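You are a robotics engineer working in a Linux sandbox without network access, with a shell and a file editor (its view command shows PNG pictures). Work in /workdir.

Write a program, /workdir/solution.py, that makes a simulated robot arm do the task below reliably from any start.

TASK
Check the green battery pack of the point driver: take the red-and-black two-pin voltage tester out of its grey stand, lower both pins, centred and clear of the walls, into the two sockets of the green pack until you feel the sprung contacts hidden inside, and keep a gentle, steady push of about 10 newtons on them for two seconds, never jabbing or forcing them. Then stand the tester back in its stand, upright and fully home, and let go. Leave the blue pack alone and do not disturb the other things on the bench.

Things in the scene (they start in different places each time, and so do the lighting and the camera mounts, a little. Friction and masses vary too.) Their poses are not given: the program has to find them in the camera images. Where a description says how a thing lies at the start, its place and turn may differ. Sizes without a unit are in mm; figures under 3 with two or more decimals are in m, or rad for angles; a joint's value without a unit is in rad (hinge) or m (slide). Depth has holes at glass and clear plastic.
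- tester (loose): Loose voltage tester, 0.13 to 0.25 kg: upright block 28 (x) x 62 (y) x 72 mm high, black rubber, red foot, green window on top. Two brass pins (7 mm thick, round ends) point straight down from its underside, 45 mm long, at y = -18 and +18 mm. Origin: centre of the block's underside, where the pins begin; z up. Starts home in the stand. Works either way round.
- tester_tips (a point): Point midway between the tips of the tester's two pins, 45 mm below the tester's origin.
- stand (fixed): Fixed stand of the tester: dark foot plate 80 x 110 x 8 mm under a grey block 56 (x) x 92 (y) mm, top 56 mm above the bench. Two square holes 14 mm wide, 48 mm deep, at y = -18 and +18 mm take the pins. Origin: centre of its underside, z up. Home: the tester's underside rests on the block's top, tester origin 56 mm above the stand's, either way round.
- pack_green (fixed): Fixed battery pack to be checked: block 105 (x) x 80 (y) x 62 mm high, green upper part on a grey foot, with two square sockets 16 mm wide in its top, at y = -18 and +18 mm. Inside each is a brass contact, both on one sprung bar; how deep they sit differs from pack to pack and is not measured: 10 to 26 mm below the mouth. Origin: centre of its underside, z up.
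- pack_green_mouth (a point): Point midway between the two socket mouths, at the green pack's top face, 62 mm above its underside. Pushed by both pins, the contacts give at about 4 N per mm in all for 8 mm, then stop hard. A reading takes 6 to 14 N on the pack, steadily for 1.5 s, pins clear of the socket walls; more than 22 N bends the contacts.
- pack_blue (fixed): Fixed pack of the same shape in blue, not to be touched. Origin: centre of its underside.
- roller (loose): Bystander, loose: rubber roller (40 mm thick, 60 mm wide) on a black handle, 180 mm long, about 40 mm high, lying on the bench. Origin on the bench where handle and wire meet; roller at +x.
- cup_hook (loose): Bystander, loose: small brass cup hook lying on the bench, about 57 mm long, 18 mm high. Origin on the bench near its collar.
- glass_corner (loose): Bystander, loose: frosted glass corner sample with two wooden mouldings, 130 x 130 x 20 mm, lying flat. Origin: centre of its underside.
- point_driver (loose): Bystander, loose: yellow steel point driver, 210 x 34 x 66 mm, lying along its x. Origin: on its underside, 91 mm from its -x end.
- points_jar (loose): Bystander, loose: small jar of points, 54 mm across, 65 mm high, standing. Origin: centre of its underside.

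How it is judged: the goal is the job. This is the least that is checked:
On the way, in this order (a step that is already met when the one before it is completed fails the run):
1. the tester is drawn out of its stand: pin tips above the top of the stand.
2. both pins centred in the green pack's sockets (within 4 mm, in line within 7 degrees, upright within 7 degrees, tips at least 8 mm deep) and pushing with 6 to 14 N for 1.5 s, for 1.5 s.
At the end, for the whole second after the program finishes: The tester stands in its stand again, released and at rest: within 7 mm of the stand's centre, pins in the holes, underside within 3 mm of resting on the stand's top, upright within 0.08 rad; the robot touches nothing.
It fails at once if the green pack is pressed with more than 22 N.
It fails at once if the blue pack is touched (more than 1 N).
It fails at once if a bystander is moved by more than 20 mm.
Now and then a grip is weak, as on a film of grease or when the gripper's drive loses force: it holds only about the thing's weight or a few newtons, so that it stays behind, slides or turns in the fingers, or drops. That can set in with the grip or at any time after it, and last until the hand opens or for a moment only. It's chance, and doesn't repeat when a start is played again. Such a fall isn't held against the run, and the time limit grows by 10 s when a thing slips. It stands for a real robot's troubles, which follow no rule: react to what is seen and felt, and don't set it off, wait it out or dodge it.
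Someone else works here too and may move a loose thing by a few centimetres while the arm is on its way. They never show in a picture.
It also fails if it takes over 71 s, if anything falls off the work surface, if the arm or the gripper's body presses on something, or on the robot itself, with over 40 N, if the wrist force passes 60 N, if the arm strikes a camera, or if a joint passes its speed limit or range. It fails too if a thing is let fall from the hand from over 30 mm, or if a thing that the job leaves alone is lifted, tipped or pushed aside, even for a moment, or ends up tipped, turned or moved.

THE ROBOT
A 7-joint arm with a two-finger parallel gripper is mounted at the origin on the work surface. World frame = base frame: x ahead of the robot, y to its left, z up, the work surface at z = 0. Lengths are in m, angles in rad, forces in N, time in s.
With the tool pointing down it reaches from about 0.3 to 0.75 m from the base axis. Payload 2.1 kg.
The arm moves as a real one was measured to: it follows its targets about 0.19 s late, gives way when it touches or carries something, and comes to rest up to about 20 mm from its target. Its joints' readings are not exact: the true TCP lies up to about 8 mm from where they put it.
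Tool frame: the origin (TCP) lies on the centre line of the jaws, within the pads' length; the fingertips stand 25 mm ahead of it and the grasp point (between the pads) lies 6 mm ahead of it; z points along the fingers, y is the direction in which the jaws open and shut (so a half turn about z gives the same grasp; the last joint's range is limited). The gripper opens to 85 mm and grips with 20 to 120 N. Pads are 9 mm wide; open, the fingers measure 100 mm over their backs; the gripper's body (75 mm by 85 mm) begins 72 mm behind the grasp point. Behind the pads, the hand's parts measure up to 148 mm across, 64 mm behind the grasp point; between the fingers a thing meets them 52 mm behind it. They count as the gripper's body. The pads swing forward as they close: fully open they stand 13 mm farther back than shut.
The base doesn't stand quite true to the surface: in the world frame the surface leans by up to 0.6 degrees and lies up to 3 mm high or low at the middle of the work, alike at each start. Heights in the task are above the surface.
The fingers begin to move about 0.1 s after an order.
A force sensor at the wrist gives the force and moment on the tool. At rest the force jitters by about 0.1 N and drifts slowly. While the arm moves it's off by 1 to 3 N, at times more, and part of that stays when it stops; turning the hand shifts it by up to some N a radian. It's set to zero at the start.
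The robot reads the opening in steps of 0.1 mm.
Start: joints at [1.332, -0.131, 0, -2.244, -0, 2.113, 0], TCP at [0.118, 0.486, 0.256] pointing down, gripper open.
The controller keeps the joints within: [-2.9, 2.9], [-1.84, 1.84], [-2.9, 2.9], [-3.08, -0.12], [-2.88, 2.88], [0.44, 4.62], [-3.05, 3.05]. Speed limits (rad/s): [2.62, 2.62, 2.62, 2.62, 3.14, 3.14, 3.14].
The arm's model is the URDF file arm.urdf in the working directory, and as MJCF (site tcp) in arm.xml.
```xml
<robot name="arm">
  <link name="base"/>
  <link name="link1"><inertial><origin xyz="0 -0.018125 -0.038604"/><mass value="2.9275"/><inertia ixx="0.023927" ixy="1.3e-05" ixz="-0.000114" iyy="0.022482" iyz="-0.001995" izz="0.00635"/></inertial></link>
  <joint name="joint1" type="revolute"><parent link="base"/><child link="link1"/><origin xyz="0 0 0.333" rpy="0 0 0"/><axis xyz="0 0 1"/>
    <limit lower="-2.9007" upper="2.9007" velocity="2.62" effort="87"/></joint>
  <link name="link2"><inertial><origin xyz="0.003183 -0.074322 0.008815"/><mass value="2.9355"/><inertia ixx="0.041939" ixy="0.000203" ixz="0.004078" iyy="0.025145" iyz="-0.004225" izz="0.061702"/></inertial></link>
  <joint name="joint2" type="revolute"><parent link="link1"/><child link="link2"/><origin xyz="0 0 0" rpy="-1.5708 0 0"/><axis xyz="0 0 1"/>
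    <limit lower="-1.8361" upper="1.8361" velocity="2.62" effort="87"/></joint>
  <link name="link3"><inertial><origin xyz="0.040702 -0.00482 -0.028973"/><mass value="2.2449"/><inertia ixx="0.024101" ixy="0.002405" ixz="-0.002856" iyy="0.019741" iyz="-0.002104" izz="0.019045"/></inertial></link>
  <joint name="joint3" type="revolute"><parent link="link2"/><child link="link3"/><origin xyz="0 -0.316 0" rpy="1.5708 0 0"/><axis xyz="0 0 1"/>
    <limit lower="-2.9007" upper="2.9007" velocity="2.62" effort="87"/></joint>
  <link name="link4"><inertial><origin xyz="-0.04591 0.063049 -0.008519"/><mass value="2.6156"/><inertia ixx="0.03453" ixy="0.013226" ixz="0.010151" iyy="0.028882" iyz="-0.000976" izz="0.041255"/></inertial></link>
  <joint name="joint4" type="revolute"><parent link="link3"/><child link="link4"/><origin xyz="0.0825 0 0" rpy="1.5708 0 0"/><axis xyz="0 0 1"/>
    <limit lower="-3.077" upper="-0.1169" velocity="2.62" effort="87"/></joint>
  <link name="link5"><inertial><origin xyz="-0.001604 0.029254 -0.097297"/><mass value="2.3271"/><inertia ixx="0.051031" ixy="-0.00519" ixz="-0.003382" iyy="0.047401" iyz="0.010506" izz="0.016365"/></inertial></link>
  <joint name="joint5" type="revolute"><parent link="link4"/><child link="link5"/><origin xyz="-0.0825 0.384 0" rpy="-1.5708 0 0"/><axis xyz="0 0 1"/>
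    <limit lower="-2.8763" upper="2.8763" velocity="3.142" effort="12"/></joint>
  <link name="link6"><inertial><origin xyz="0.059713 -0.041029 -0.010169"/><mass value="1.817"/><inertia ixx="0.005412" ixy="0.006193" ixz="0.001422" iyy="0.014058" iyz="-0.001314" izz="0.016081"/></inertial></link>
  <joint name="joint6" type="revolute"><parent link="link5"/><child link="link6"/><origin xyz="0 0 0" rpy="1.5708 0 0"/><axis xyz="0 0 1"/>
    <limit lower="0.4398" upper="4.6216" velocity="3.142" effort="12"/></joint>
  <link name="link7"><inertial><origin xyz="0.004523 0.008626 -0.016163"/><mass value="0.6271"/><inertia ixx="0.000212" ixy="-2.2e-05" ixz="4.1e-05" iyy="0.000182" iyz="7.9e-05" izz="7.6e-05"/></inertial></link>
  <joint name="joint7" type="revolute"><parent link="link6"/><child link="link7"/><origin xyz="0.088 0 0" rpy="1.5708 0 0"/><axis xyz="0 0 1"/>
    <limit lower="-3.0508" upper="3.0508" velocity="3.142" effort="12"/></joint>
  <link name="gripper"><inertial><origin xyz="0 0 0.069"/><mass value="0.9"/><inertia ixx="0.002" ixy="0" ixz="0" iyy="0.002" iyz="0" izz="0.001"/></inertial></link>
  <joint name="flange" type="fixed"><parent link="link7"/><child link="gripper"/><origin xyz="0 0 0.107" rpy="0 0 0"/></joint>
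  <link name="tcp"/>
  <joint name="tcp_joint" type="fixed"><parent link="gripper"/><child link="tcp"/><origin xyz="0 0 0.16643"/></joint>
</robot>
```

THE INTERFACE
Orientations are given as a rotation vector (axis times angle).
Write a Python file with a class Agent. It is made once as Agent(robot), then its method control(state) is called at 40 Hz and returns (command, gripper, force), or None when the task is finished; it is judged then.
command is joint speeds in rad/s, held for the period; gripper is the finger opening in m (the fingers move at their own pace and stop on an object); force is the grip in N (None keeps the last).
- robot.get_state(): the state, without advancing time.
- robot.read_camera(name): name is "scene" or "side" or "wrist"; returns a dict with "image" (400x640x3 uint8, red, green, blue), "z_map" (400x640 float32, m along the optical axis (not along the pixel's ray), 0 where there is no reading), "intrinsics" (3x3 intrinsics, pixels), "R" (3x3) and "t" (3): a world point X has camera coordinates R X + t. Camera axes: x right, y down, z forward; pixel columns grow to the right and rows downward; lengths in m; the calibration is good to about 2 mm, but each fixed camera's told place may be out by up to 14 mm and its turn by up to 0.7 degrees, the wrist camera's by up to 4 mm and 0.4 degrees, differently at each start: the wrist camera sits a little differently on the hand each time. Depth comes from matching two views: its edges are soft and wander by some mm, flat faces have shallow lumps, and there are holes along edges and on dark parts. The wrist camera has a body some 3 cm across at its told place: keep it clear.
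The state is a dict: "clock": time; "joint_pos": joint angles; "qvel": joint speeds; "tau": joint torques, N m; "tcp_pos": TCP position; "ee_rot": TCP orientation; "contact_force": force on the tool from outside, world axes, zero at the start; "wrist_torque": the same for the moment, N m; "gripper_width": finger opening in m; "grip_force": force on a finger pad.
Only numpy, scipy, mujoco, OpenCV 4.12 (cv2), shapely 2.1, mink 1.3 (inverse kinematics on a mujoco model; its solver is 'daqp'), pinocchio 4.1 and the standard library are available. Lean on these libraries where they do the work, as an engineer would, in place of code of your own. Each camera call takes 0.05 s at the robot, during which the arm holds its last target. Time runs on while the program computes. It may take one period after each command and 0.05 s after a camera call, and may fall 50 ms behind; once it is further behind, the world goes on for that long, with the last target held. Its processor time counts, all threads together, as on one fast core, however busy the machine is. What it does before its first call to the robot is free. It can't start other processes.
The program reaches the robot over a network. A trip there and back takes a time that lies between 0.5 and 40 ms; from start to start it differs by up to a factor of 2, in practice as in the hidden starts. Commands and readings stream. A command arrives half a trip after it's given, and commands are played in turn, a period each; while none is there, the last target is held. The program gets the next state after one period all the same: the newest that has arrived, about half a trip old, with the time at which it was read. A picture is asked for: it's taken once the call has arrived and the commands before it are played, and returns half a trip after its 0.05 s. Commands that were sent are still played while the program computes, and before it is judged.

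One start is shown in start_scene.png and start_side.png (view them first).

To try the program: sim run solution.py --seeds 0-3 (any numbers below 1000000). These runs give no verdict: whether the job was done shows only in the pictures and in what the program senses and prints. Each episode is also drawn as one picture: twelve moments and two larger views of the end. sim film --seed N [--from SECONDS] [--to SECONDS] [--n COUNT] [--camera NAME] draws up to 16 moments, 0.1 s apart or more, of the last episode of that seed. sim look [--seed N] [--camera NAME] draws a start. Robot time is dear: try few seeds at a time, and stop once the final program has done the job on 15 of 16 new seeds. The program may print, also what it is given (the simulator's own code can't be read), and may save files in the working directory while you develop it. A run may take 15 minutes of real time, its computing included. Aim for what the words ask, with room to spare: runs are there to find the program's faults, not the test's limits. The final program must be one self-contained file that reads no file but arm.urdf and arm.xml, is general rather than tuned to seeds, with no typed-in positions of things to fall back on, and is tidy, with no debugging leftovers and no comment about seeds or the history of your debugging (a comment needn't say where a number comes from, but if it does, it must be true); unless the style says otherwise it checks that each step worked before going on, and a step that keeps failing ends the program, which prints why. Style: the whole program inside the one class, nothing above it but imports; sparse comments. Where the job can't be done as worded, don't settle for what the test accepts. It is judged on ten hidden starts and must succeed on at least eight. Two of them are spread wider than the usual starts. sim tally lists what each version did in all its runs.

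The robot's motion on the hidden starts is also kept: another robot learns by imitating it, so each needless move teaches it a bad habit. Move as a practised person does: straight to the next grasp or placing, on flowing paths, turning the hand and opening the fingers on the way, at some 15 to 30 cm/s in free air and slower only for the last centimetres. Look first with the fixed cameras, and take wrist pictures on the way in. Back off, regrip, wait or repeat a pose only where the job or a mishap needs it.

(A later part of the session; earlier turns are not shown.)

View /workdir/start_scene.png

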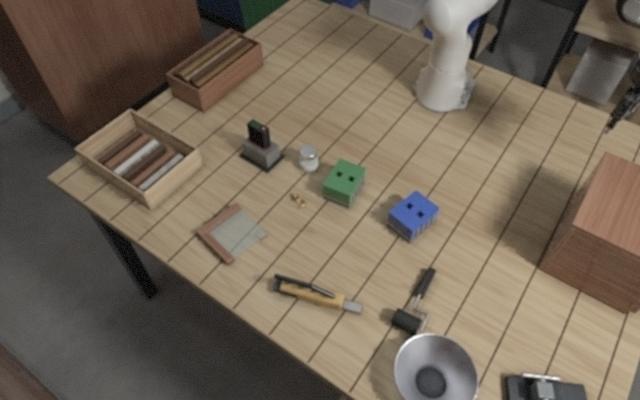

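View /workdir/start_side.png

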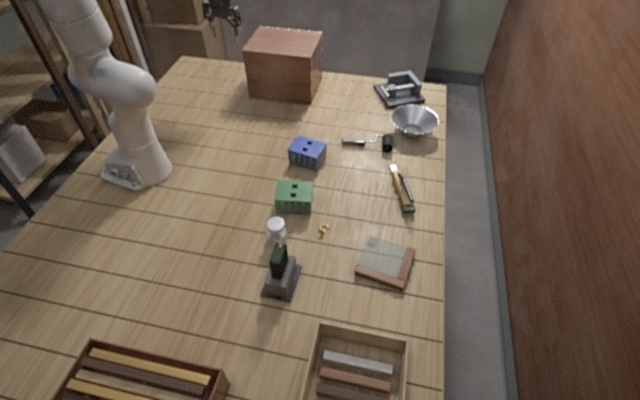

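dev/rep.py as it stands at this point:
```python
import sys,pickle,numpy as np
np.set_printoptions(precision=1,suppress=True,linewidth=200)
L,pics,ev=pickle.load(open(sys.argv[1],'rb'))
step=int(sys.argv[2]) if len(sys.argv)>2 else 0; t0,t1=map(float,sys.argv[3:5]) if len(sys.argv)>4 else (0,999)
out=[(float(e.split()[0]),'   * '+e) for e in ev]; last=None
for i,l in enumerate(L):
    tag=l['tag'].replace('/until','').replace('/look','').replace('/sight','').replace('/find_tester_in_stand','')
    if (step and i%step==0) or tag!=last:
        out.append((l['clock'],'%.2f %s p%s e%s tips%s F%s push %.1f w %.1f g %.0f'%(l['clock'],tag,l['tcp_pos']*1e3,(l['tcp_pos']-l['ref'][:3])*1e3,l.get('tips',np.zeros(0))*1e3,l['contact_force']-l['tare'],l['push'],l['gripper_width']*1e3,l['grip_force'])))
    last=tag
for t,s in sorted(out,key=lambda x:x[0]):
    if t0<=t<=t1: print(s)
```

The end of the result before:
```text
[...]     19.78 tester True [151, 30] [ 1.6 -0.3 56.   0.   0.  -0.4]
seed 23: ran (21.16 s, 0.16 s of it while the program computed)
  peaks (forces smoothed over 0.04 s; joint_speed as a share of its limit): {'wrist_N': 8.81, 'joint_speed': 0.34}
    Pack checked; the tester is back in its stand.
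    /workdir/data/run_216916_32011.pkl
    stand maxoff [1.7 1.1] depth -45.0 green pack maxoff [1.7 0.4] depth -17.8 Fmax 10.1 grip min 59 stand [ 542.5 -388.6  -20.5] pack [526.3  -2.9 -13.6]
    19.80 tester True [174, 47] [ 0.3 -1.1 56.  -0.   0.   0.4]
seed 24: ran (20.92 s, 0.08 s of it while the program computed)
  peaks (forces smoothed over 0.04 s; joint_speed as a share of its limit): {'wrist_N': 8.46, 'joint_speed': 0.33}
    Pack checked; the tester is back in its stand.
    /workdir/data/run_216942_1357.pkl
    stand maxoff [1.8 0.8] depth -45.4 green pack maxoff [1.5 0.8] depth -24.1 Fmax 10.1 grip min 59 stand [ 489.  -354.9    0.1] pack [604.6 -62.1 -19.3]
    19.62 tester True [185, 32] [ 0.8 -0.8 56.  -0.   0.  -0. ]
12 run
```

```bash
cd /workdir; python dev/rep.py data/run_216867_27489.pkl 2 3.6 7; echo; python dev/rep.py data/run_216853_23804.pkl 3 4.3 10.5 | cut -c1-150; echo;  python dev/rep.py data/run_216900_29284.pkl 5 5 16 | cut -c1-150; sim film --seed 19 --from 4.6 --to 6.8 --n 12
```

```text
3.62 take/close p[581.6  -2.3 171.3] e[ 1.   1.1 22.2] tips[] F[-0.2  0.7 -0. ] push 0.0 w 60.0 g 0
3.67 take/close p[582.   -2.6 163.7] e[ 1.4  0.6 22.3] tips[] F[-0.3 -0.1  0.7] push 0.0 w 60.0 g 0
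3.73 take/close p[582.4  -2.7 156.2] e[ 2.2  0.1 22. ] tips[] F[-0.7  0.9 -0.5] push 0.0 w 60.0 g 0
3.77 take/close p[582.6  -2.8 148.8] e[ 2.8 -0.4 20.9] tips[] F[-0.   0.9  0. ] push 0.0 w 60.0 g 0
3.83 take/close p[582.5  -2.9 141.7] e[ 3.  -0.8 18.9] tips[] F[ 0.2  1.4 -1.8] push 0.0 w 60.0 g 0
3.88 take/close p[582.2  -2.9 135. ] e[ 2.7 -0.9 16.3] tips[] F[ 0.3  0.6 -1.4] push 0.0 w 60.0 g 0
3.92 take/close p[581.8  -2.9 129.2] e[ 2.2 -0.8 13.3] tips[] F[-0.6  0.3 -1. ] push 0.0 w 60.0 g 0
3.98 take/close p[581.5  -2.8 124.5] e[ 1.8 -0.7 10.4] tips[] F[-0.8  1.3 -1.5] push 0.0 w 60.0 g 0
4.03 take/close p[581.5  -2.9 120.9] e[ 1.7 -0.8  7.8] tips[] F[ 0.1  0.7 -1.3] push 0.0 w 60.0 g 0
4.08 take/close p[581.7  -3.  118.5] e[ 1.8 -0.8  5.7] tips[] F[ 0.3 -0.2 -1.2] push 0.0 w 60.0 g 0
4.12 take/close p[581.7  -3.  117. ] e[ 1.9 -0.8  4.3] tips[] F[-0.   0.  -0.6] push 0.0 w 60.0 g 0
4.17 take/close p[581.7  -2.8 116.3] e[ 1.9 -0.7  3.6] tips[] F[ 0.1  0.6 -0. ] push 0.0 w 60.0 g 0
4.20 take/close/wait p[581.6  -2.8 116. ] e[ 1.8 -0.6  3.3] tips[] F[-0.1  0.6 -0.2] push 0.0 w 60.0 g 0
4.22 take/close/wait p[581.6  -2.7 115.9] e[ 1.7 -0.5  3.2] tips[] F[0.  0.4 0.2] push 0.0 w 60.0 g 0
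4.28 take/close/wait p[581.4  -2.5 115.7] e[ 1.6 -0.3  3. ] tips[] F[0.1 0.1 0.1] push 0.0 w 60.0 g 0
4.33 take/close/wait p[581.2  -2.4 115.5] e[ 1.4 -0.2  2.8] tips[] F[0.  0.4 0.1] push 0.0 w 58.6 g 0
4.35 take/close p[581.1  -2.3 115.4] e[ 1.3 -0.1  2.7] tips[] F[-0.   0.3  0.1] push 0.0 w 55.3 g 0
4.38 take/close p[581.1  -2.3 115.3] e[ 1.2 -0.2  2.6] tips[] F[ 0.1  0.3 -0. ] push 0.0 w 51.6 g 0
4.42 take/close p[580.8  -2.3 115.1] e[ 1.  -0.1  2.4] tips[] F[-0.   0.5  0.1] push 0.0 w 44.1 g 0
4.47 take/close p[580.7  -2.3 114.8] e[ 0.8 -0.2  2.1] tips[] F[ 0.1  0.7 -0.2] push 0.0 w 36.6 g 0
4.53 take/close p[580.5  -2.4 114.6] e[ 0.7 -0.2  1.9] tips[] F[ 0.9 -0.   0.7] push 0.0 w 29.1 g 2
4.55 take p[580.8  -2.4 114.8] e[ 1.  -0.2  2.1] tips[ -1.3   0.  -45. ] F[-0.7  0.5  0.3] push 0.0 w 26.7 g 58
4.58 take p[580.9  -2.4 114.9] e[ 1.1 -0.2  2.2] tips[ -1.2   0.1 -44.9] F[ 0.8  0.5 -0.8] push 0.0 w 26.6 g 58
4.62 take p[581.   -2.4 114.9] e[ 1.2 -0.2  1.9] tips[ -1.1   0.1 -44.9] F[-0.3  0.5  2.3] push 0.0 w 26.6 g 58
4.67 take p[581.   -2.4 114.9] e[ 1.2 -0.2  1.2] tips[ -1.1   0.1 -44.9] F[-0.3  0.4  1.6] push 0.0 w 26.6 g 58
4.72 take p[581.   -2.4 114.9] e[ 1.2 -0.2 -0.2] tips[ -1.1   0.1 -44.9] F[-0.1  0.4  1. ] push 0.0 w 26.6 g 58
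4.78 take p[581.1  -2.4 115.1] e[ 1.3 -0.2 -2.1] tips[ -1.    0.2 -44.7] F[ 0.2  0.3 -2.2] push 0.0 w 26.3 g 60
4.83 take p[580.9  -2.4 115.2] e[ 1.1 -0.2 -5. ] tips[ -1.1   0.1 -44.6] F[ 0.2  0.1 -2.3] push 0.0 w 27.3 g 24
4.88 take p[580.6  -2.4 115.7] e[ 0.7 -0.2 -8.2] tips[ -1.6  -0.1 -44.1] F[-0.2  0.1 -2.7] push 0.0 w 27.5 g 17
4.92 take p[580.2  -2.4 117.2] e[  0.4  -0.2 -11.3] tips[ -2.   -0.3 -42.6] F[ 0.  -0.1 -2.3] push 0.0 w 27.5 g 16
4.97 take p[580.1  -2.4 120.1] e[  0.3  -0.2 -13.7] tips[ -2.   -0.4 -39.8] F[ 0.2 -0.4 -3. ] push 0.0 w 27.5 g 14
5.03 take p[580.1  -2.5 124.2] e[  0.3  -0.3 -15.1] tips[ -1.9  -0.5 -35.6] F[-0.2  0.1 -3.4] push 0.0 w 27.5 g 13
5.08 take p[580.2  -2.5 129.6] e[  0.4  -0.3 -15.7] tips[ -1.8  -0.5 -30.2] F[-0.3 -0.4 -2.2] push 0.0 w 27.5 g 11
5.12 take/insert/line_up p[580.3  -2.5 135.9] e[  0.5  -0.3 -23. ] tips[ -0.9   2.5 -38. ] F[-0.6  0.3 -1.3] push 0.0 w 27.5 g 10
   * 5.19 held True jaw 1.6 [42] [   1.9    1.9   75.3 -179.    -0.    91. ] [  2.7   1.9 120.2]
5.24 take/insert/line_up p[580.7  -2.7 151.8] e[ 0.7 -0.4 -9.2] tips[ -0.5   2.5 -31.1] F[-0.1  0.2 -0.9] push 0.0 w 26.6 g 15
5.29 take/insert/line_up p[580.9  -2.7 158. ] e[ 0.7 -0.3 -2.1] tips[  0.    2.6 -25. ] F[-1.4  0.6  1. ] push 0.0 w 23.9 g 0
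5.34 take/insert/line_up p[581.   -2.6 162.3] e[ 0.6 -0.   5.3] tips[  0.3   2.6 -20.7] F[-0.5  0.1  2.1] push 0.0 w 11.7 g 0
5.39 take/insert/line_up p[581.8  -2.5 163.5] e[ 1.1  0.3 10.3] tips[  1.2   3.  -19.5] F[ 1.2 -0.2  1.8] push 0.0 w 1.1 g 0

4.37 take/close p[ 553.4 -170.6  122.3] e[1.6 0.1 7.6] tips[] F[ 0.6 -0.9 -0.3] push 0.0 w 60.0 g 0
4.44 take/close p[ 553.8 -170.7  119.3] e[2.  0.  4.9] tips[] F[ 0.3 -0.5 -0. ] push 0.0 w 60.0 g 0
4.52 take/close p[ 553.9 -170.8  118.1] e[ 2.1 -0.   3.7] tips[] F[-0.2 -0.3  0.2] push 0.0 w 60.0 g 0
4.57 take/close/wait p[ 553.7 -170.7  117.8] e[1.9 0.  3.5] tips[] F[ 0.  -0.1  0. ] push 0.0 w 60.0 g 0
4.59 take/close/wait p[ 553.7 -170.7  117.7] e[1.8 0.  3.4] tips[] F[0.  0.  0.3] push 0.0 w 60.0 g 0
4.67 take/close/wait p[ 553.3 -170.6  117.4] e[1.5 0.1 3. ] tips[] F[ 0.2 -0.2  0.1] push 0.0 w 60.0 g 0
4.72 take/close p[ 553.1 -170.6  117.1] e[1.2 0.2 2.8] tips[] F[0.4 0.1 0.2] push 0.0 w 55.3 g 0
4.74 take/close p[ 553.  -170.6  117. ] e[1.1 0.2 2.6] tips[] F[ 0.6  0.  -0.1] push 0.0 w 51.6 g 0
4.82 take/close p[ 552.8 -170.6  116.5] e[0.9 0.1 2.2] tips[] F[ 0.3 -0.  -0.1] push 0.0 w 40.4 g 0
4.89 take/close p[ 552.4 -170.6  116.1] e[0.5 0.2 1.7] tips[] F[-4.7  2.1  6.9] push 0.0 w 29.2 g 4
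4.92 take p[ 552.4 -170.6  116. ] e[0.5 0.2 1.7] tips[  0.8  -0.7 -45. ] F[-3.   1.3  9.7] push 0.0 w 26.4 g 59
4.97 take p[ 552.5 -170.7  116.2] e[0.7 0.  1.7] tips[  1.1  -0.7 -44.9] F[-0.8  0.4  5.4] push 0.0 w 26.3 g 60
5.04 take p[ 552.5 -170.7  116.2] e[0.7 0.1 0.8] tips[  1.1  -0.7 -44.9] F[-0.6  0.4  2.1] push 0.0 w 26.3 g 59
5.12 take p[ 552.6 -170.7  116.2] e[ 0.7  0.  -1.5] tips[  1.1  -0.7 -44.8] F[0.1 0.1 0. ] push 0.0 w 26.3 g 59
5.19 take p[ 552.6 -170.7  116.5] e[ 0.7  0.  -5.4] tips[  1.1  -0.7 -44.6] F[ 0.6 -0.1 -1.4] push 0.0 w 26.3 g 59
5.27 take p[ 552.3 -170.6  117.8] e[  0.4   0.1 -10. ] tips[  0.7  -0.8 -43.2] F[ 0.4 -0.4 -2.2] push 0.0 w 26.3 g 58
5.34 take p[ 552.1 -170.6  121.6] e[  0.2   0.2 -13.7] tips[  0.5  -0.8 -39.4] F[ 1.  -0.8 -2. ] push 0.0 w 27.5 g 16
5.42 take p[ 552.4 -170.7  128.2] e[  0.6   0.  -15.7] tips[  1.1  -0.8 -32.8] F[ 0.7 -0.2 -1.4] push 0.0 w 24.7 g 118
5.49 take/insert/line_up p[ 553.  -170.9  137. ] e[  1.1  -0.1 -21.4] tips[  1.7   0.1 -19. ] F[ 0.3 -0.2 -1.9] push 0.0 w 24.6 g 118
   * 5.56 held True jaw 3.2 [43] [   0.2    2.9   55.2 -179.8   -0.3   89.8] [  0.4   2.7 100.2]
5.63 take/insert/line_up p[ 552.9 -170.9  155.4] e[ 1.1 -0.2 -7.2] tips[ 1.8  0.1 -9.2] F[ 0.1  0.7 -2.1] push 0.0 w 24.6 g 118
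5.71 take/insert/line_up p[ 552.6 -170.8  162.6] e[ 1.  -0.4  2.6] tips[ 1.8  0.  -2. ] F[ 0.2 -0.9  0.9] push 0.0 w 24.6 g 118
5.78 take/insert/line_up p[ 552.7 -170.8  164. ] e[ 1.3 -0.7 10. ] tips[ 2.   0.1 -0.6] F[-0.  -0.2  0.3] push 0.0 w 24.6 g 118
5.83 take/insert/lower_into/wait p[ 552.3 -170.7  161.7] e[ 1.2 -0.9 13. ] tips[ 2.5 -0.2 -8. ] F[-0.4 -0.6 -0.4] push 0.0 w 24.6 g 118
   * 5.90 held True jaw 3.2 [48] [   0.2    3.    55.2 -179.9   -0.2   90. ] [  0.2   2.9 100.2]
   * 5.90 site stand True [154] [ 556.8 -171.7    8.4    0.2   -1.5  -24.1] d [-0.7  0.4 -0. ] tips [ 2.5 -0.2 -8. ]
5.92 take/insert/lower_into/wait p[ 552.2 -170.6  154.8] e[ 1.1 -0.8  6.3] tips[ 2.6 -0.2 -9.7] F[ 0.3 -0.9 -2.9] push 0.0 w 24.6 g 118
6.00 take/insert/lower_into/wait p[ 552.2 -170.7  151.2] e[ 1.3 -0.9  2.7] tips[  2.7  -0.2 -13.4] F[-0.4  0.6 -2.6] push 0.0 w 24.6 g 118
6.05 take/insert/lower_into p[ 551.9 -170.5  150.3] e[ 1.2 -0.9  1.8] tips[  2.3  -0.2 -14.3] F[0.  0.3 0.3] push 0.0 w 24.6 g 118
6.08 take/insert/lower_into p[ 551.7 -170.5  150.1] e[ 1.1 -0.9  1.7] tips[  2.1  -0.2 -14.4] F[-0.4  0.3  0.7] push 0.0 w 24.6 g 118
6.15 take/insert/lower_into p[ 551.5 -170.4  149.9] e[ 1.1 -0.9  3.3] tips[  1.8  -0.3 -14.6] F[0.2 0.  0.9] push 0.0 w 24.6 g 118
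6.22 take/insert/lower_into p[ 551.1 -170.3  149.4] e[ 0.8 -0.8  7.6] tips[  1.3  -0.3 -15.1] F[0.2 0.2 1.7] push 0.0 w 24.6 g 118
6.30 take/insert/lower_into p[ 550.8 -170.2  146.7] e[ 0.5 -0.7 10.6] tips[  0.8  -0.4 -17.8] F[-0.1 -0.3  2.2] push 0.0 w 24.6 g 118
6.38 take/insert/lower_into p[ 550.8 -170.2  141.5] e[ 0.5 -0.7 11. ] tips[  0.8  -0.4 -23. ] F[-0.6 -0.2  1.3] push 0.0 w 24.6 g 118
6.45 take/insert/lower_into p[ 550.8 -170.2  135.8] e[ 0.6 -0.7 10.1] tips[  0.7  -0.4 -28.7] F[ 0.2 -0.7  1.1] push 0.0 w 24.6 g 118
6.53 take/insert/lower_into p[ 550.9 -170.2  130.4] e[ 0.6 -0.8  8.7] tips[  0.6  -0.4 -34.1] F[0.5 0.  0.1] push 0.0 w 24.6 g 118
6.60 take/insert/lower_into p[ 550.9 -170.2  125.8] e[ 0.7 -0.8  7. ] tips[  0.6  -0.4 -38.7] F[ 0.1 -0.1  0.6] push 0.0 w 24.6 g 118
6.67 take/insert/lower_into p[ 551.1 -170.2  122.2] e[ 0.8 -0.8  5.4] tips[  0.6  -0.4 -42.3] F[0.1 0.  0.3] push 0.0 w 24.6 g 118
6.75 take/insert/lower_into p[ 551.1 -170.3  119.8] e[ 0.8 -0.8  4.2] tips[  0.6  -0.4 -44.8] F[0.  0.1 0.5] push 0.0 w 24.6 g 118
6.80 take/insert/regrip/open p[ 551.2 -170.3  119.4] e[ 0.9 -0.9  5.2] tips[  1.3  -0.3 -45.1] F[-1.4 -0.1  3.8] push 0.0 w 24.6 g 118
   * 6.87 held True jaw 3.2 [56] [   0.3    3.1   55.2 -179.8   -0.2   90. ] [  0.5   2.9 100.2]
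   * 6.87 site stand True [128] [ 556.4 -171.4    8.4    0.2   -1.5  -23.9] d [-0.4  0.3 -0. ] tips [  1.3  -0.3 -45.1]
6.89 take/insert/regrip/open p[ 551.2 -170.3  119.4] e[ 0.9 -0.8  5.2] tips[  1.3  -0.3 -45.1] F[-1.4 -0.4  5. ] push 0.0 w 24.6 g 118
6.97 take/insert/regrip/open p[ 551.2 -170.3  119.4] e[ 0.9 -0.8  5.3] tips[  1.3  -0.3 -45.1] F[-1.3 -0.3  4.8] push 0.0 w 24.6 g 118
7.04 take/insert/regrip/open p[ 551.4 -170.3  118.9] e[ 1.1 -0.8  4.8] tips[  1.6  -0.2 -45.6] F[0.  0.  2.9] push 0.0 w 33.0 g 0
7.07 take/insert/regrip/close p[ 551.5 -170.3  118.6] e[ 1.2 -0.8  4.5] tips[  1.7  -0.1 -45.9] F[0.1 0.  3.1] push 0.0 w 36.6 g 0
7.12 take/insert/regrip/close p[ 551.6 -170.3  117.9] e[ 1.3 -0.8  3.8] tips[  1.8  -0.  -46.6] F[0.4 0.1 2.6] push 0.0 w 37.9 g 0
7.19 take/insert/regrip/close p[ 551.3 -170.1  116.8] e[ 1.  -0.7  2.7] tips[  1.4  -0.  -47.7] F[ 0.7 -0.4  2.2] push 0.0 w 38.0 g 0
7.27 take/insert/regrip/close p[ 551.1 -170.   115.9] e[ 0.6 -0.6  1.8] tips[  0.9  -0.1 -48.6] F[ 0.1 -0.6  2.4] push 0.0 w 38.0 g 0
7.34 take/insert/regrip/close/wait p[ 551.  -170.   115.6] e[ 0.3 -0.6  1.5] tips[  0.8  -0.1 -48.9] F[-0.1 -0.1  2.4] push 0.0 w 38.0 g 0
7.42 take/insert/regrip/close/wait p[ 550.9 -170.   115.7] e[ 0.2 -0.6  1.5] tips[  0.7  -0.1 -48.8] F[ 0.1 -0.1  2.3] push 0.0 w 38.0 g 0
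7.49 take/insert/regrip/close p[ 550.9 -169.9  115.9] e[ 0.1 -0.6  1.7] tips[  0.5  -0.1 -48.6] F[-0.  -0.1  2.5] push 0.0 w 33.3 g 0
7.54 take/insert/regrip p[ 551.1 -170.   116.2] e[ 0.4 -0.7  2. ] tips[  0.9   0.  -45.1] F[-1.7  0.1  6.6] push 0.0 w 26.4 g 58
7.57 take p[ 551.4 -170.1  116.5] e[ 0.6 -0.7  2.3] tips[  1.8   0.7 -45.3] F[ 0.3 -0.4  1.5] push 0.0 w 26.3 g 59
   * 7.63 held False jaw 3.2 [49] [   0.6    3.6   52.3 -179.3    0.1   91. ] [ 1.2  3.7 97.3]
   * 7.63 site stand True [118] [ 556.3 -171.5    8.4    0.2   -1.5  -24. ] d [-0.1 -0.1 -0. ] tips [  1.8   0.7 -45.3]
7.71 take p[ 551.4 -170.1  116.4] e[ 0.7 -0.8  1.6] tips[  1.8   0.7 -45.2] F[-0.4  0.1  3.6] push 0.0 w 26.3 g 59
7.78 take p[ 551.4 -170.1  116.4] e[ 0.7 -0.7 -0.3] tips[  1.8   0.7 -45.3] F[-0.3  0.   3.6] push 0.0 w 26.3 g 59
7.86 take p[ 551.2 -170.1  116.5] e[ 0.5 -0.7 -3.7] tips[  1.6   0.7 -45.2] F[ 0.8 -0.7  1.1] push 0.0 w 26.3 g 59
7.93 take p[ 550.4 -169.8  117. ] e[-0.3 -0.4 -8.5] tips[  0.3   0.5 -44.6] F[-0.2 -0.4 -0.2] push 0.0 w 26.3 g 59
8.01 take p[ 550.1 -169.7  119.8] e[ -0.7  -0.3 -12.8] tips[ -0.2   0.5 -41.8] F[-0.5  0.3 -0.7] push 0.0 w 26.3 g 59
8.08 take p[ 550.5 -169.8  125.6] e[ -0.2  -0.5 -15.4] tips[  0.4   0.5 -36. ] F[-0.4  0.6  0.2] push 0.0 w 26.3 g 59
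8.16 take p[ 551.2 -170.   133.9] e[  0.4  -0.7 -18.9] tips[  1.4   0.7 -27.7] F[-0.   0.5  2. ] push 0.0 w 26.3 g 59
8.18 check_pack/carry p[ 551.3 -170.1  137.1] e[  0.6  -0.8 -24.7] tips[  2.4   0.7 -15.5] F[0.5 0.2 1.6] push 0.0 w 26.3 g 59
   * 8.25 held False jaw 3.2 [41] [   0.6    3.6   52.2 -179.4    0.1   90.9] [ 1.1  3.6 97.2]
8.30 check_pack/carry p[ 551.6 -170.2  153. ] e[  0.9  -0.9 -14.8] tips[ 2.6  0.7 -8.6] F[-0.5  0.1  0.5] push 0.0 w 26.3 g 59
8.38 check_pack/carry p[ 551.7 -170.2  162.5] e[  0.9  -0.9 -14.2] tips[3.  0.8 0.9] F[-0.9 -0.6  0.2] push 0.0 w 26.3 g 59
8.40 check_pack/carry/wait p[ 551.5 -170.2  165.6] e[  0.8  -0.8 -14. ] tips[3.  0.8 4. ] F[-0.2 -0.5  0.4] push 0.0 w 26.3 g 59
8.45 check_pack/carry/wait p[ 551.4 -170.2  171.7] e[  0.6  -1.1 -13.4] tips[ 2.9  0.8 10.1] F[-0.1 -0.8  1.1] push 0.0 w 26.3 g 59
8.53 check_pack/carry/wait p[ 551.3 -170.1  180.7] e[  0.3  -3.4 -11.5] tips[ 3.1  0.8 19.1] F[-0.4 -1.1  0.8] push 0.0 w 26.3 g 59
8.60 check_pack/carry/wait p[ 551.7 -169.5  189. ] e[-0.2 -8.5 -8.5] tips[ 3.4  1.6 27.4] F[-0.5 -0.4  0.8] push 0.0 w 26.3 g 59
8.68 check_pack/carry/wait p[ 552.3 -166.1  195.7] e[ -1.  -15.4  -5.1] tips[ 2.9  5.  34.2] F[-0.8 -0.8  1. ] push 0.0 w 26.3 g 59
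8.75 check_pack/carry/wait p[ 553.4 -158.5  200.4] e[ -2.  -22.7  -2. ] tips[ 0.8 12.4 38.9] F[-0.2 -1.9  1.3] push 0.0 w 26.3 g 59
8.82 check_pack/carry/wait p[ 555.3 -146.3  203.4] e[ -2.7 -29.2   0.7] tips[-2.4 24.4 41.9] F[-0.7 -1.1  0.5] push 0.0 w 26.3 g 59
8.90 check_pack/carry/wait p[ 558.4 -129.8  204.9] e[ -2.5 -33.9   2.3] tips[-6.2 40.9 43.4] F[-0.7 -1.5  1.9] push 0.0 w 26.3 g 59
8.97 check_pack/carry/wait p[ 561.5 -109.7  205. ] e[ -2.4 -35.8   2.8] tips[-11.6  60.7  43.6] F[-0.6 -0.1  0.9] push 0.0 w 26.3 g 59
9.00 check_pack/carry p[ 562.6 -102.5  204.9] e[ -3.4 -43.2   2.8] tips[-13.6  67.7  43.5] F[ 0.2 -0.3  0.4] push 0.0 w 26.3 g 59
9.03 check_pack/carry/wait p[563.6 -95.2 204.7] e[ -5.4 -57.9   3. ] tips[-21.   93.9  43.3] F[0.8 0.5 0.1] push 0.0 w 26.3 g 59
   * 9.09 held False jaw 3.2 [49] [   0.5    3.6   52.2 -179.4    0.2   91. ] [ 1.   3.8 97.2]
9.12 check_pack/carry/wait p[567.4 -68.  204.5] e[ -2.7 -38.    2.8] tips[-23.2 101.2  43.3] F[ 0.9 -0.2 -0. ] push 0.0 w 26.3 g 59
9.19 check_pack/carry/wait p[569.6 -46.1 204.5] e[ -3.6 -38.    3.1] tips[-30.1 122.1  43.4] F[-0.7  0.1  1.4] push 0.0 w 26.3 g 59
9.27 check_pack/carry/wait p[571.2 -24.6 204.6] e[ -5.  -38.5   3.5] tips[-37.5 142.4  43.6] F[-0.4  0.1 -0.4] push 0.0 w 26.3 g 59
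9.34 check_pack/carry/wait p[573.9  -1.9 204.9] e[ -5.4 -37.6   4.1] tips[-44.6 164.3  44. ] F[ 1.1  0.5 -0.8] push 0.0 w 26.3 g 59
9.42 check_pack/carry/wait p[577.5  21.3 205.1] e[ -4.8 -36.4   4.6] tips[-50.8 187.   44.3] F[-0.4  1.8 -0.4] push 0.0 w 26.3 g 59
9.49 check_pack/carry/wait p[581.1  44.  204.9] e[ -4.2 -35.6   4.7] tips[-56.8 209.2  44.2] F[-0.9  1.   0.4] push 0.0 w 26.3 g 59
9.57 check_pack/carry/wait p[584.3  65.9 204.3] e[ -4.1 -35.7   4.3] tips[-63.  230.5  43.6] F[-1.5 -1.1 -0.1] push 0.0 w 26.3 g 59
9.64 check_pack/carry/wait p[587.2  87.3 203.7] e[ -4.2 -36.2   4. ] tips[ -23.9 -227.6   44.5] F[-2.   0.4  0.9] push 0.0 w 26.3 g 59
9.69 check_pack/carry p[589.3 101.6 203.4] e[ -5.3 -43.9   4. ] tips[ -22.3 -213.2   44.2] F[-0.5  0.1  0. ] push 0.0 w 26.3 g 59
9.72 check_pack/carry p[590.3 108.7 203.3] e[ -6.3 -51.4   4.1] tips[ -19.4 -186.5   44.1] F[-0.3 -1.1  0.6] push 0.0 w 26.3 g 59
< truncated lines 130-143 >
...e[ 1.2 -0.6  3.7] tips[] F[-1.2 -0.4  0.8] push 0.0 w 60.0 g 0
5.37 take/close/wait p[ 477.4 -418.2  118.5] e[ 0.8 -0.3  2.8] tips[] F[-1.4 -0.7  0.2] push 0.0 w 58.6 g 0
5.39 take/close p[ 477.4 -418.2  118.3] e[ 0.8 -0.3  2.6] tips[] F[-1.4 -0.5  0.3] push 0.0 w 55.3 g 0
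5.49 take/close p[ 477.3 -418.2  117.6] e[ 0.7 -0.3  1.9] tips[] F[-1.5 -0.4  0.3] push 0.0 w 40.4 g 0
5.59 take p[ 477.1 -418.3  117.3] e[ 0.5 -0.4  1.6] tips[  0.6  -0.4 -45. ] F[-3.   1.7  5.2] push 0.0 w 26.4 g 59
5.62 take p[ 477.1 -418.5  117.5] e[ 0.6 -0.6  1.8] tips[  0.7  -0.6 -44.8] F[-1.1 -0.7  0.1] push 0.0 w 26.3 g 59
5.74 take p[ 477.1 -418.5  117.4] e[ 0.5 -0.6  0.1] tips[  0.7  -0.6 -44.9] F[-1.6  0.   1.8] push 0.0 w 26.3 g 59
5.87 take p[ 477.2 -418.6  117.7] e[ 0.6 -0.7 -5.4] tips[  0.8  -0.7 -44.5] F[-1.  -0.3 -1.7] push 0.0 w 26.3 g 59
5.99 take p[ 476.7 -418.1  121.5] e[  0.1  -0.2 -12.5] tips[  0.3  -0.2 -40.7] F[-1.8 -0.3 -1.9] push 0.0 w 26.3 g 59
6.12 take p[ 476.9 -418.3  132.6] e[  0.3  -0.4 -15.6] tips[  0.7  -0.5 -29.7] F[-1.   0.3 -2. ] push 0.0 w 26.3 g 59
6.17 check_pack/carry p[ 477.1 -418.5  138.7] e[  0.6  -0.6 -21.5] tips[  0.6   0.5 -17.4] F[-0.7 -0.2 -0.4] push 0.0 w 26.3 g 59
   * 6.22 held False jaw -0.3 [40] [   1.7   -1.    53.1 -179.3   -0.4   89.7] [ 2.3 -1.3 98.1]
6.30 check_pack/carry p[ 477.5 -418.8  156.2] e[  0.9  -0.9 -12.9] tips[ 0.9  0.2 -7.5] F[-2.1  0.2 -0. ] push 0.0 w 26.3 g 59
6.40 check_pack/carry/wait p[ 477.4 -418.7  168.2] e[  0.8  -0.9 -12.7] tips[1.1 0.  4.4] F[-1.5  0.  -1.6] push 0.0 w 26.3 g 59
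6.42 check_pack/carry/wait p[ 477.4 -418.7  171. ] e[  0.8  -0.9 -12.7] tips[1.1 0.1 7.2] F[-1.2 -0.2 -1. ] push 0.0 w 26.3 g 59
6.55 check_pack/carry/wait p[ 477.2 -418.5  184.9] e[ -0.6  -4.6 -10.5] tips[ 1.2  0.1 21.1] F[-0.9 -1.2 -2.4] push 0.0 w 26.3 g 59
6.67 check_pack/carry/wait p[ 478.2 -415.3  196.9] e[ -4.  -15.7  -5.1] tips[ 2.4  3.1 33.2] F[-1.7 -0.7 -1.4] push 0.0 w 26.3 g 59
6.80 check_pack/carry/wait p[ 483.4 -401.3  204.6] e[ -6.9 -28.3   0.5] tips[ 8.1 16.9 41. ] F[-1.4 -2.2 -1.1] push 0.0 w 26.3 g 59
6.92 check_pack/carry/wait p[ 492.1 -373.8  206.7] e[ -8.8 -35.4   2.9] tips[17.1 44.5 43.3] F[-2.8 -1.9 -0.4] push 0.0 w 26.3 g 59
7.00 check_pack/carry p[ 498.7 -353.1  206.5] e[-11.  -43.5   3. ] tips[24.  65.1 43.2] F[-1.6 -1.2  1. ] push 0.0 w 26.3 g 59
7.03 check_pack/carry/wait p[ 501.  -345.9  206.4] e[-13.1 -50.7   3. ] tips[32.  89.2 43. ] F[-1.4 -0.8  1. ] push 0.0 w 26.3 g 59
   * 7.08 held False jaw -0.3 [43] [   1.7   -1.1   53.1 -179.3   -0.4   89.7] [ 2.3 -1.4 98.1]
7.11 check_pack/carry/wait p[ 508.6 -321.5  206. ] e[ -7.6 -33.5   2.7] tips[34.4 96.6 43. ] F[-2.5 -1.6 -2.6] push 0.0 w 26.3 g 59
7.23 check_pack/carry/wait p[ 519.3 -286.3  205.9] e[ -8.  -34.3   2.9] tips[ 45.5 131.7  43.1] F[ 0.2  1.  -1.5] push 0.0 w 26.3 g 59
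7.36 check_pack/carry/wait p[ 529.6 -252.2  205.8] e[ -8.7 -36.1   3.2] tips[ 56.3 165.7  43.3] F[-2.5 -0.5 -1.3] push 0.0 w 26.3 g 59
7.48 check_pack/carry/wait p[ 541.  -215.6  205.6] e[ -8.3 -35.6   3.3] tips[ 68.1 202.1  43.3] F[-1.3 -2.   0.5] push 0.0 w 26.3 g 59
7.61 check_pack/carry/wait p[ 552.4 -178.4  205.2] e[ -7.9 -34.4   3.3] tips[ 79.9 239.1  43.3] F[-1.2 -1.1 -2.8] push 0.0 w 26.3 g 59
7.68 check_pack/carry p[ 558.9 -156.6  205.1] e[-10.1 -41.4   3.6] tips[ 86.7 260.8  43.4] F[-0.6 -2.2 -1.5] push 0.0 w 26.3 g 59
7.71 check_pack/carry/wait p[ 560.9 -149.4  205.1] e[-14.8 -55.8   3.8] tips[ 94.1 287.2  43.6] F[-1.1 -0.1 -1.3] push 0.0 w 26.3 g 59
   * 7.78 held False jaw -0.3 [41] [   1.8   -1.1   53.1 -179.2   -0.4   89.6] [ 2.4 -1.4 98. ]
7.80 check_pack/carry/wait p[ 568.  -122.9  205.2] e[ -9.9 -36.5   3.9] tips[ 96.3 294.5  43.7] F[-1.7 -0.2 -1.6] push 0.0 w 26.3 g 59
7.92 check_pack/carry/wait p[578.1 -87.9 205.5] e[-10.8 -37.5   4.6] tips[-199.8 -255.8   45.4] F[-4.5 -0.2 -1.6] push 0.0 w 26.3 g 58
8.05 check_pack/carry/wait p[589.5 -50.6 205.7] e[-10.4 -36.1   5.1] tips[-175.7 -225.1   45.6] F[-1.7  0.8 -0.6] push 0.0 w 27.5 g 13
8.18 check_pack/carry/wait p[601.3 -12.7 205. ] e[ -9.6 -34.2   4.8] tips[-151.1 -194.    44.9] F[-0.9 -0.1 -0.7] push 0.0 w 24.4 g 118
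8.30 check_pack/carry/wait p[612.1  23.1 204.2] e[ -9.8 -34.5   4.4] tips[-128.2 -164.5   44.1] F[-2.7 -2.  -0.7] push 0.0 w 24.4 g 118
8.38 check_pack/carry p[618.6  44.  204. ] e[-12.1 -42.3   4.5] tips[-114.6 -147.3   43.9] F[-2.2  0.4 -0.2] push 0.0 w 24.4 g 118
   * 8.46 held True jaw -0.3 [44] [  1.   -0.8  58.  179.9  -0.2  89.7] [  0.9  -0.9 103. ]
8.48 check_pack/carry p[628.2  74.9 204.1] e[ -9.1 -33.    4.7] tips[ -94.  -123.6   39.1] F[-1.9 -3.3 -1.4] push 0.0 w 24.4 g 118
8.61 check_pack/carry p[638.9 110.4 204.1] e[ -9.4 -33.5   3.3] tips[-71.3 -94.4  39.1] F[-2.7 -1.2 -2.6] push 0.0 w 24.4 g 118
8.73 check_pack/carry p[649.5 144.  205.5] e[ -9.4 -34.5   2.6] tips[-49.5 -66.8  40.5] F[-2.9 -2.2 -1.9] push 0.0 w 24.4 g 118
8.86 check_pack/carry p[660.2 178.1 208. ] e[ -7.9 -30.9   4.8] tips[-27.3 -38.5  42.9] F[-3.5 -1.  -0.1] push 0.0 w 24.4 g 118
8.88 check_pack/insert/line_up p[662.1 184.4 208.2] e[ -8.7 -33.    5.6] tips[-17.2 -18.6  33.6] F[-2.8  0.3  0.4] push 0.0 w 24.4 g 118
   * 8.95 held True jaw -0.3 [48] [  0.9  -0.6  58.  179.8  -0.   89.8] [  0.7  -0.6 103. ]
   * 8.95 site green pack True [65] [677.8 223.9  10.2  -0.5  -1.4  22.1] d [ 6.2 -0.2 10.2] tips [-17.2 -18.6  33.6]
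9.05 check_pack/insert/line_up p[670.8 214.8 208.2] e[-2.  -7.7  9.4] tips[-7.4 -6.  33.1] F[-1.6  0.5 -1.4] push 0.0 w 24.4 g 118
9.18 check_pack/insert/line_up p[673.2 222.  203.8] e[-0.9 -0.9 13.8] tips[-2.2 -0.2 28.6] F[-3.3 -0.6 -1.5] push 0.0 w 24.4 g 118
9.20 check_pack/insert/lower_into/wait p[673.5 222.4 202.3] e[-0.7 -0.5 13.7] tips[ 0.  -0.7 23.6] F[-2.1 -0.3 -0.6] push 0.0 w 24.4 g 118
   * 9.26 held True jaw -0.3 [45] [  0.9  -0.6  58.  179.8  -0.1  89.8] [  0.7  -0.7 103. ]
   * 9.26 site green pack True [104] [677.7 224.7  10.   -0.4  -1.4  22. ] d [-0.2  0.7 -0.2] tips [ 0.  -0.7 23.6]
9.36 check_pack/insert/lower_into/wait p[675.8 223.2 194.1] e[1.5 0.2 5.9] tips[ 2.1 -0.8 19. ] F[-2.2 -1.9 -1.5] push 0.0 w 24.4 g 118
9.41 check_pack/insert/lower_into p[675.8 223.1 193.1] e[1.6 0.1 5. ] tips[ 2.2 -0.9 18. ] F[0.2 0.4 0. ] push 0.0 w 24.4 g 118
9.48 check_pack/insert/lower_into p[675.5 223.1 192.6] e[ 1.4 -0.2  4.9] tips[ 1.8 -0.8 17.6] F[ 0.4 -0.1 -0. ] push 0.0 w 24.4 g 118
9.61 check_pack/insert/lower_into p[675.1 222.9 191.5] e[ 1.  -0.5  6.9] tips[ 1.2 -0.8 16.5] F[0.3 0.1 0.3] push 0.0 w 24.4 g 118
9.73 check_pack/insert/lower_into p[674.9 222.8 187.7] e[ 0.8 -0.6  6.8] tips[ 0.9 -0.8 12.6] F[ 0.  -0.1  0.1] push 0.0 w 24.4 g 118
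9.86 check_pack/insert/lower_into p[674.7 222.9 183. ] e[ 0.7 -0.6  5.8] tips[ 0.5 -0.6  7.9] F[-0.1 -0.1 -0.1] push 0.0 w 24.4 g 118
9.98 check_pack/insert/lower_into p[674.6 223.  178.7] e[ 0.6 -0.4  5.3] tips[ 0.4 -0.4  3.7] F[-0.1  0.1 -0.4] push 0.0 w 24.4 g 118
10.11 check_pack/insert/lower_into p[674.5 223.1 174.8] e[ 0.4 -0.3  5.1] tips[ 0.2 -0.2 -0.3] F[-0.  -0.4 -0.7] push 0.0 w 24.4 g 118
10.23 check_pack/insert/lower_into p[674.3 223.1 171.1] e[ 0.3 -0.3  4.8] tips[-0.1 -0.1 -3.9] F[ 0.3 -0.3 -0.5] push 0.0 w 24.4 g 118
10.36 check_pack/insert/lower_into p[674.1 223.1 167.8] e[ 0.1 -0.3  3.8] tips[-0.4 -0.1 -7.2] F[-0.  -0.5  0. ] push 0.0 w 24.4 g 118
10.48 check_pack/insert/lower_into p[674.1 223.  165.6] e[ 0.  -0.4  3.3] tips[-0.5 -0.1 -9.4] F[-0.2 -0.  -0.3] push 0.0 w 24.4 g 118
10.61 check_pack/insert/lower_into p[674.1 223.2 164. ] e[ 0.1 -0.2  3.3] tips[ -0.5   0.1 -11. ] F[-0.   0.3 -0.3] push 0.0 w 24.4 g 118
10.73 check_pack/insert/lower_into p[674.2 223.3 162.4] e[ 0.2 -0.1  3.4] tips[ -0.4   0.1 -12.6] F[ 0.3 -0.1 -0.1] push 0.0 w 24.4 g 118
10.86 check_pack/insert/lower_into p[674.  223.3 160.6] e[-0.1 -0.1  3.2] tips[ -0.7   0.2 -14.4] F[-0.2  0.  -0.2] push 0.0 w 24.4 g 118
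10.98 check_pack/insert/lower_into p[673.9 223.3 159. ] e[-0.2 -0.2  3.2] tips[ -0.9   0.3 -16. ] F[-0.1  0.1 -0.5] push 0.0 w 24.4 g 118
11.11 check_pack/insert/lower_into p[674.1 223.3 157.6] e[ 0.  -0.1  3.4] tips[ -0.7   0.2 -17.4] F[-0.6 -0.4 -0.4] push 0.0 w 24.4 g 118
11.23 check_pack/insert/lower_into p[674.2 223.4 156. ] e[ 0.1 -0.   3.4] tips[ -0.6   0.3 -19. ] F[-0.3  0.2 -0.1] push 0.0 w 24.4 g 118
11.36 check_pack/insert/lower_into p[673.9 223.4 154.1] e[-0.2 -0.   3.2] tips[ -0.9   0.4 -20.9] F[-0.2  0.1  0.1] push 0.0 w 24.4 g 118
11.48 check_pack/insert/lower_into p[673.8 223.4 152.5] e[-0.2 -0.   3.2] tips[ -1.1   0.4 -22.5] F[ 0.4 -0.4 -0.5] push 0.0 w 24.4 g 118
11.61 check_pack/insert/lower_into p[674.  223.5 151.1] e[0.  0.1 3.5] tips[ -0.8   0.5 -23.9] F[ 0.3  0.1 -0.3] push 0.0 w 24.4 g 118
11.73 check_pack/insert/lower_into p[674.1 223.5 149.5] e[0.1 0.1 3.4] tips[ -0.8   0.5 -25.5] F[ 0.2 -0.  -0.2] push 0.0 w 24.4 g 118
11.86 check_pack/insert/lower_into p[673.8 223.4 147.6] e[-0.2 -0.   3.2] tips[ -1.1   0.5 -27.4] F[-0.1  0.6 -0.1] push 0.0 w 24.4 g 118
11.98 check_pack/insert/lower_into p[673.9 223.4 147.1] e[-0.1  0.   4.3] tips[ -1.    0.5 -27.9] F[-0.4 -0.2  1.4] push 0.0 w 24.4 g 118
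12.11 check_pack/insert/lower_into p[674.  223.5 147. ] e[0.  0.1 5.8] tips[ -0.8   0.5 -28. ] F[-0.4 -0.2  1.8] push 0.0 w 24.4 g 118
12.23 check_pack/insert/lower_into p[674.  223.5 146.5] e[-0.   0.1  7.2] tips[ -0.8   0.5 -28.6] F[-0.9 -0.6  3.3] push 0.0 w 24.4 g 118
12.26 check_pack/insert/regrip/open p[674.  223.5 146.4] e[-0.   0.1  7.8] tips[ -0.    0.1 -28.4] F[-1.  -0.6  3.7] push 0.0 w 24.4 g 118
   * 12.32 held True jaw -0.3 [47] [  0.9  -0.7  58.  179.9  -0.1  89.8] [  0.7  -0.8 103. ]
   * 12.32 site green pack True [87] [676.7 224.8   9.7  -0.4  -1.4  21.8] d [-1.   0.1 -0.4] tips [ -0.    0.1 -28.4]
12.42 check_pack/insert/regrip/open p[674.  223.5 146.1] e[-0.   0.   7.7] tips[ -0.    0.  -28.6] F[-1.1 -0.7  4.3] push 0.0 w 24.4 g 119
12.52 check_pack/insert/regrip/close p[674.3 223.6 145.4] e[0.3 0.2 7. ] tips[  0.4   0.1 -29.3] F[-0.3  0.   0.9] push 0.0 w 36.5 g 0
12.54 check_pack/insert/regrip/close p[674.4 223.7 144.9] e[0.3 0.2 6.4] tips[  0.5   0.1 -29.8] F[-0.3 -0.   1. ] push 0.0 w 37.7 g 0
12.67 check_pack/insert/regrip/close p[674.3 223.7 141.7] e[ 0.4 -0.   3.3] tips[  0.3   0.1 -33. ] F[ 0.1 -0.1  0.7] push 0.0 w 38.0 g 0
12.79 check_pack/insert/regrip/close/wait p[674.1 223.8 140.5] e[ 0.2 -0.5  2.3] tips[ -0.1   0.  -34.2] F[ 0.  -0.   0.9] push 0.0 w 38.0 g 0
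12.92 check_pack/insert/regrip/close/wait p[673.7 225.  140.6] e[-0.1  0.5  2.3] tips[  0.    1.1 -34.1] F[-0.4 -0.1  1. ] push 0.0 w 36.6 g 0
12.94 check_pack/insert/regrip/close p[673.7 225.1 140.6] e[-0.1  0.6  2.4] tips[  0.    1.2 -34.1] F[-0.1  0.1  1. ] push 0.0 w 33.3 g 0
12.99 check_pack/insert/regrip p[673.7 225.1 140.6] e[-0.1  0.6  2.4] tips[  0.3  -0.  -28.4] F[0.8 0.5 1.7] push 0.0 w 26.5 g 59
13.02 check_pack/insert/line_up p[673.7 225.2 140.7] e[-0.   0.7  2.4] tips[  0.1  -0.2 -27.8] F[-0.1  0.   1.8] push 0.0 w 26.3 g 59
   * 13.08 held False jaw -0.3 [45] [  -0.9   -0.8   51.9 -179.5   -0.2   89.8] [-0.5 -0.9 96.9]
   * 13.08 site green pack True [86] [676.5 224.9   9.7  -0.3  -1.4  21.8] d [-0.2  0.2 -0. ] tips [  0.1  -0.2 -27.8]
13.11 check_pack/insert/line_up p[673.8 225.2 140.7] e[-0.   0.7  2.3] tips[  0.1  -0.1 -27.8] F[-0.3  0.1  1.7] push 0.0 w 26.3 g 59
13.23 check_pack/insert/line_up p[673.8 225.2 140.7] e[0.2 0.1 0.3] tips[  0.1  -0.2 -27.8] F[-0.3  0.2  1.6] push 0.0 w 26.3 g 59
13.36 check_pack/insert/lower_into/wait p[673.9 225.3 141.5] e[ 0.6 -0.6 -2.2] tips[ -0.1  -0.3 -26.5] F[-0.3  0.3 -0.5] push 0.0 w 26.3 g 59
   * 13.42 held False jaw -0.3 [42] [  -0.8   -0.8   51.8 -179.4   -0.3   89.8] [-0.3 -1.  96.8]
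   * 13.42 site green pack True [84] [676.6 225.    9.7  -0.4  -1.4  21.8] d [0.1 0.  0.1] tips [ -0.1  -0.3 -26.5]
13.54 check_pack/insert/lower_into/wait p[673.2 226.1 142.6] e[-0.   0.1 -1.1] tips[ -0.3   0.1 -25.9] F[-0.1  0.7 -0.1] push 0.0 w 26.3 g 59
13.57 check_pack/insert/lower_into p[673.2 226.1 142.6] e[-0.   0.2 -1.1] tips[ -0.3   0.2 -25.9] F[ 0.   0.5 -0.4] push 0.0 w 26.3 g 59
13.67 check_pack/insert/lower_into p[673.3 226.2 142.8] e[-0.   0.2 -0.6] tips[ -0.2   0.2 -25.7] F[-0.3  0.2 -0.3] push 0.0 w 26.3 g 59
13.79 check_pack/insert/lower_into p[673.4 226.3 143.3] e[0.1 0.3 1.3] tips[  0.    0.2 -25.3] F[ 0.2  0.  -0.2] push 0.0 w 26.3 g 59
13.92 check_pack/insert/lower_into p[673.5 226.3 143. ] e[0.2 0.3 2.7] tips[  0.2   0.2 -25.5] F[ 0.1 -0.1 -0.6] push 0.0 w 26.3 g 59
14.04 check_pack/insert/lower_into p[673.3 226.3 142. ] e[-0.   0.3  3.4] tips[  0.1   0.3 -26.5] F[ 0.3 -0.1 -0.9] push 0.0 w 26.3 g 59
14.17 check_pack/insert/lower_into p[673.  226.2 140.9] e[-0.3  0.2  3.9] tips[ -0.2   0.3 -27.6] F[-0.1 -0.2  0.8] push 0.0 w 26.3 g 59
14.29 check_pack/insert/lower_into p[673.1 226.2 140.9] e[-0.2  0.2  5.5] tips[ -0.1   0.3 -27.6] F[-0.2 -0.   1.2] push 0.0 w 26.3 g 59
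14.42 check_pack/insert/lower_into p[673.1 226.2 140.4] e[-0.2  0.2  6.6] tips[ -0.    0.3 -28.1] F[-0.3 -0.2  2.9] push 0.0 w 26.3 g 59
14.47 check_pack/press p[673.1 226.2 140.2] e[-0.2  0.2  7.5] tips[  0.    0.2 -28.4] F[-0.4 -0.5  3.5] push 2.4 w 26.3 g 59
   * 14.53 held False jaw -0.3 [46] [  -0.8   -0.9   51.8 -179.4   -0.3   89.8] [-0.3 -1.1 96.8]
   * 14.53 site green pack True [83] [676.5 225.    9.7  -0.3  -1.4  21.8] d [-0.1  0.1 -0. ] tips [  0.    0.2 -28.4]
14.61 check_pack/press p[673.1 226.2 139.9] e[-0.2  0.2  7.6] tips[ -0.    0.2 -28.6] F[-0.7 -0.6  4.2] push 3.5 w 26.3 g 59
14.73 check_pack/press p[673.1 226.2 139.8] e[-0.2  0.2  7.5] tips[ -0.    0.2 -28.6] F[-0.2 -0.4  4.7] push 5.3 w 26.3 g 59
14.86 check_pack/press p[672.9 226.1 139.3] e[-0.4  0.2  6.9] tips[ -0.3   0.2 -29.2] F[0.4 0.  6.1] push 6.7 w 26.3 g 60
14.98 check_pack/press p[672.9 226.1 139. ] e[-0.4  0.1  6.7] tips[ -0.4   0.2 -29.5] F[0.8 0.  6.7] push 7.8 w 26.3 g 60
15.11 check_pack/press p[672.8 226.1 138.7] e[-0.5  0.1  6.3] tips[ -0.5   0.3 -29.8] F[ 1.4 -0.   7.7] push 8.7 w 26.3 g 60
15.23 check_pack/press p[672.7 226.1 138.5] e[-0.6  0.1  6.1] tips[ -0.6   0.3 -30. ] F[1.7 0.1 8.5] push 9.2 w 26.3 g 60
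15.36 check_pack/press p[672.7 226.1 138.3] e[-0.6  0.1  6. ] tips[ -0.7   0.3 -30.1] F[1.9 0.3 9. ] push 9.6 w 26.3 g 60
15.48 check_pack/press p[672.7 226.1 138.2] e[-0.6  0.1  5.9] tips[ -0.7   0.3 -30.2] F[1.8 0.4 9.4] push 9.8 w 26.3 g 60
15.61 check_pack/press p[672.7 226.1 138.1] e[-0.6  0.1  5.8] tips[ -0.7   0.3 -30.4] F[1.6 0.1 9.6] push 10.0 w 26.3 g 60
15.73 check_pack/press p[672.7 226.1 138.1] e[-0.6  0.1  5.7] tips[ -0.7   0.3 -30.4] F[1.6 0.1 9.8] push 10.1 w 26.3 g 60
15.86 check_pack/press p[672.7 226.  138. ] e[-0.6  0.1  5.7] tips[ -0.7   0.2 -30.4] F[1.6 0.2 9.9] push 10.1 w 26.3 g 60
15.98 check_pack/press p[672.7 226.1 138. ] e[-0.6  0.1  5.7] tips[ -0.7   0.3 -30.5] F[ 1.6 -0.  10.1] push 10.1 w 26.3 g 60
picture: /workdir/pics/part_0_19.png
```

View /workdir/pics/part_0_19.png

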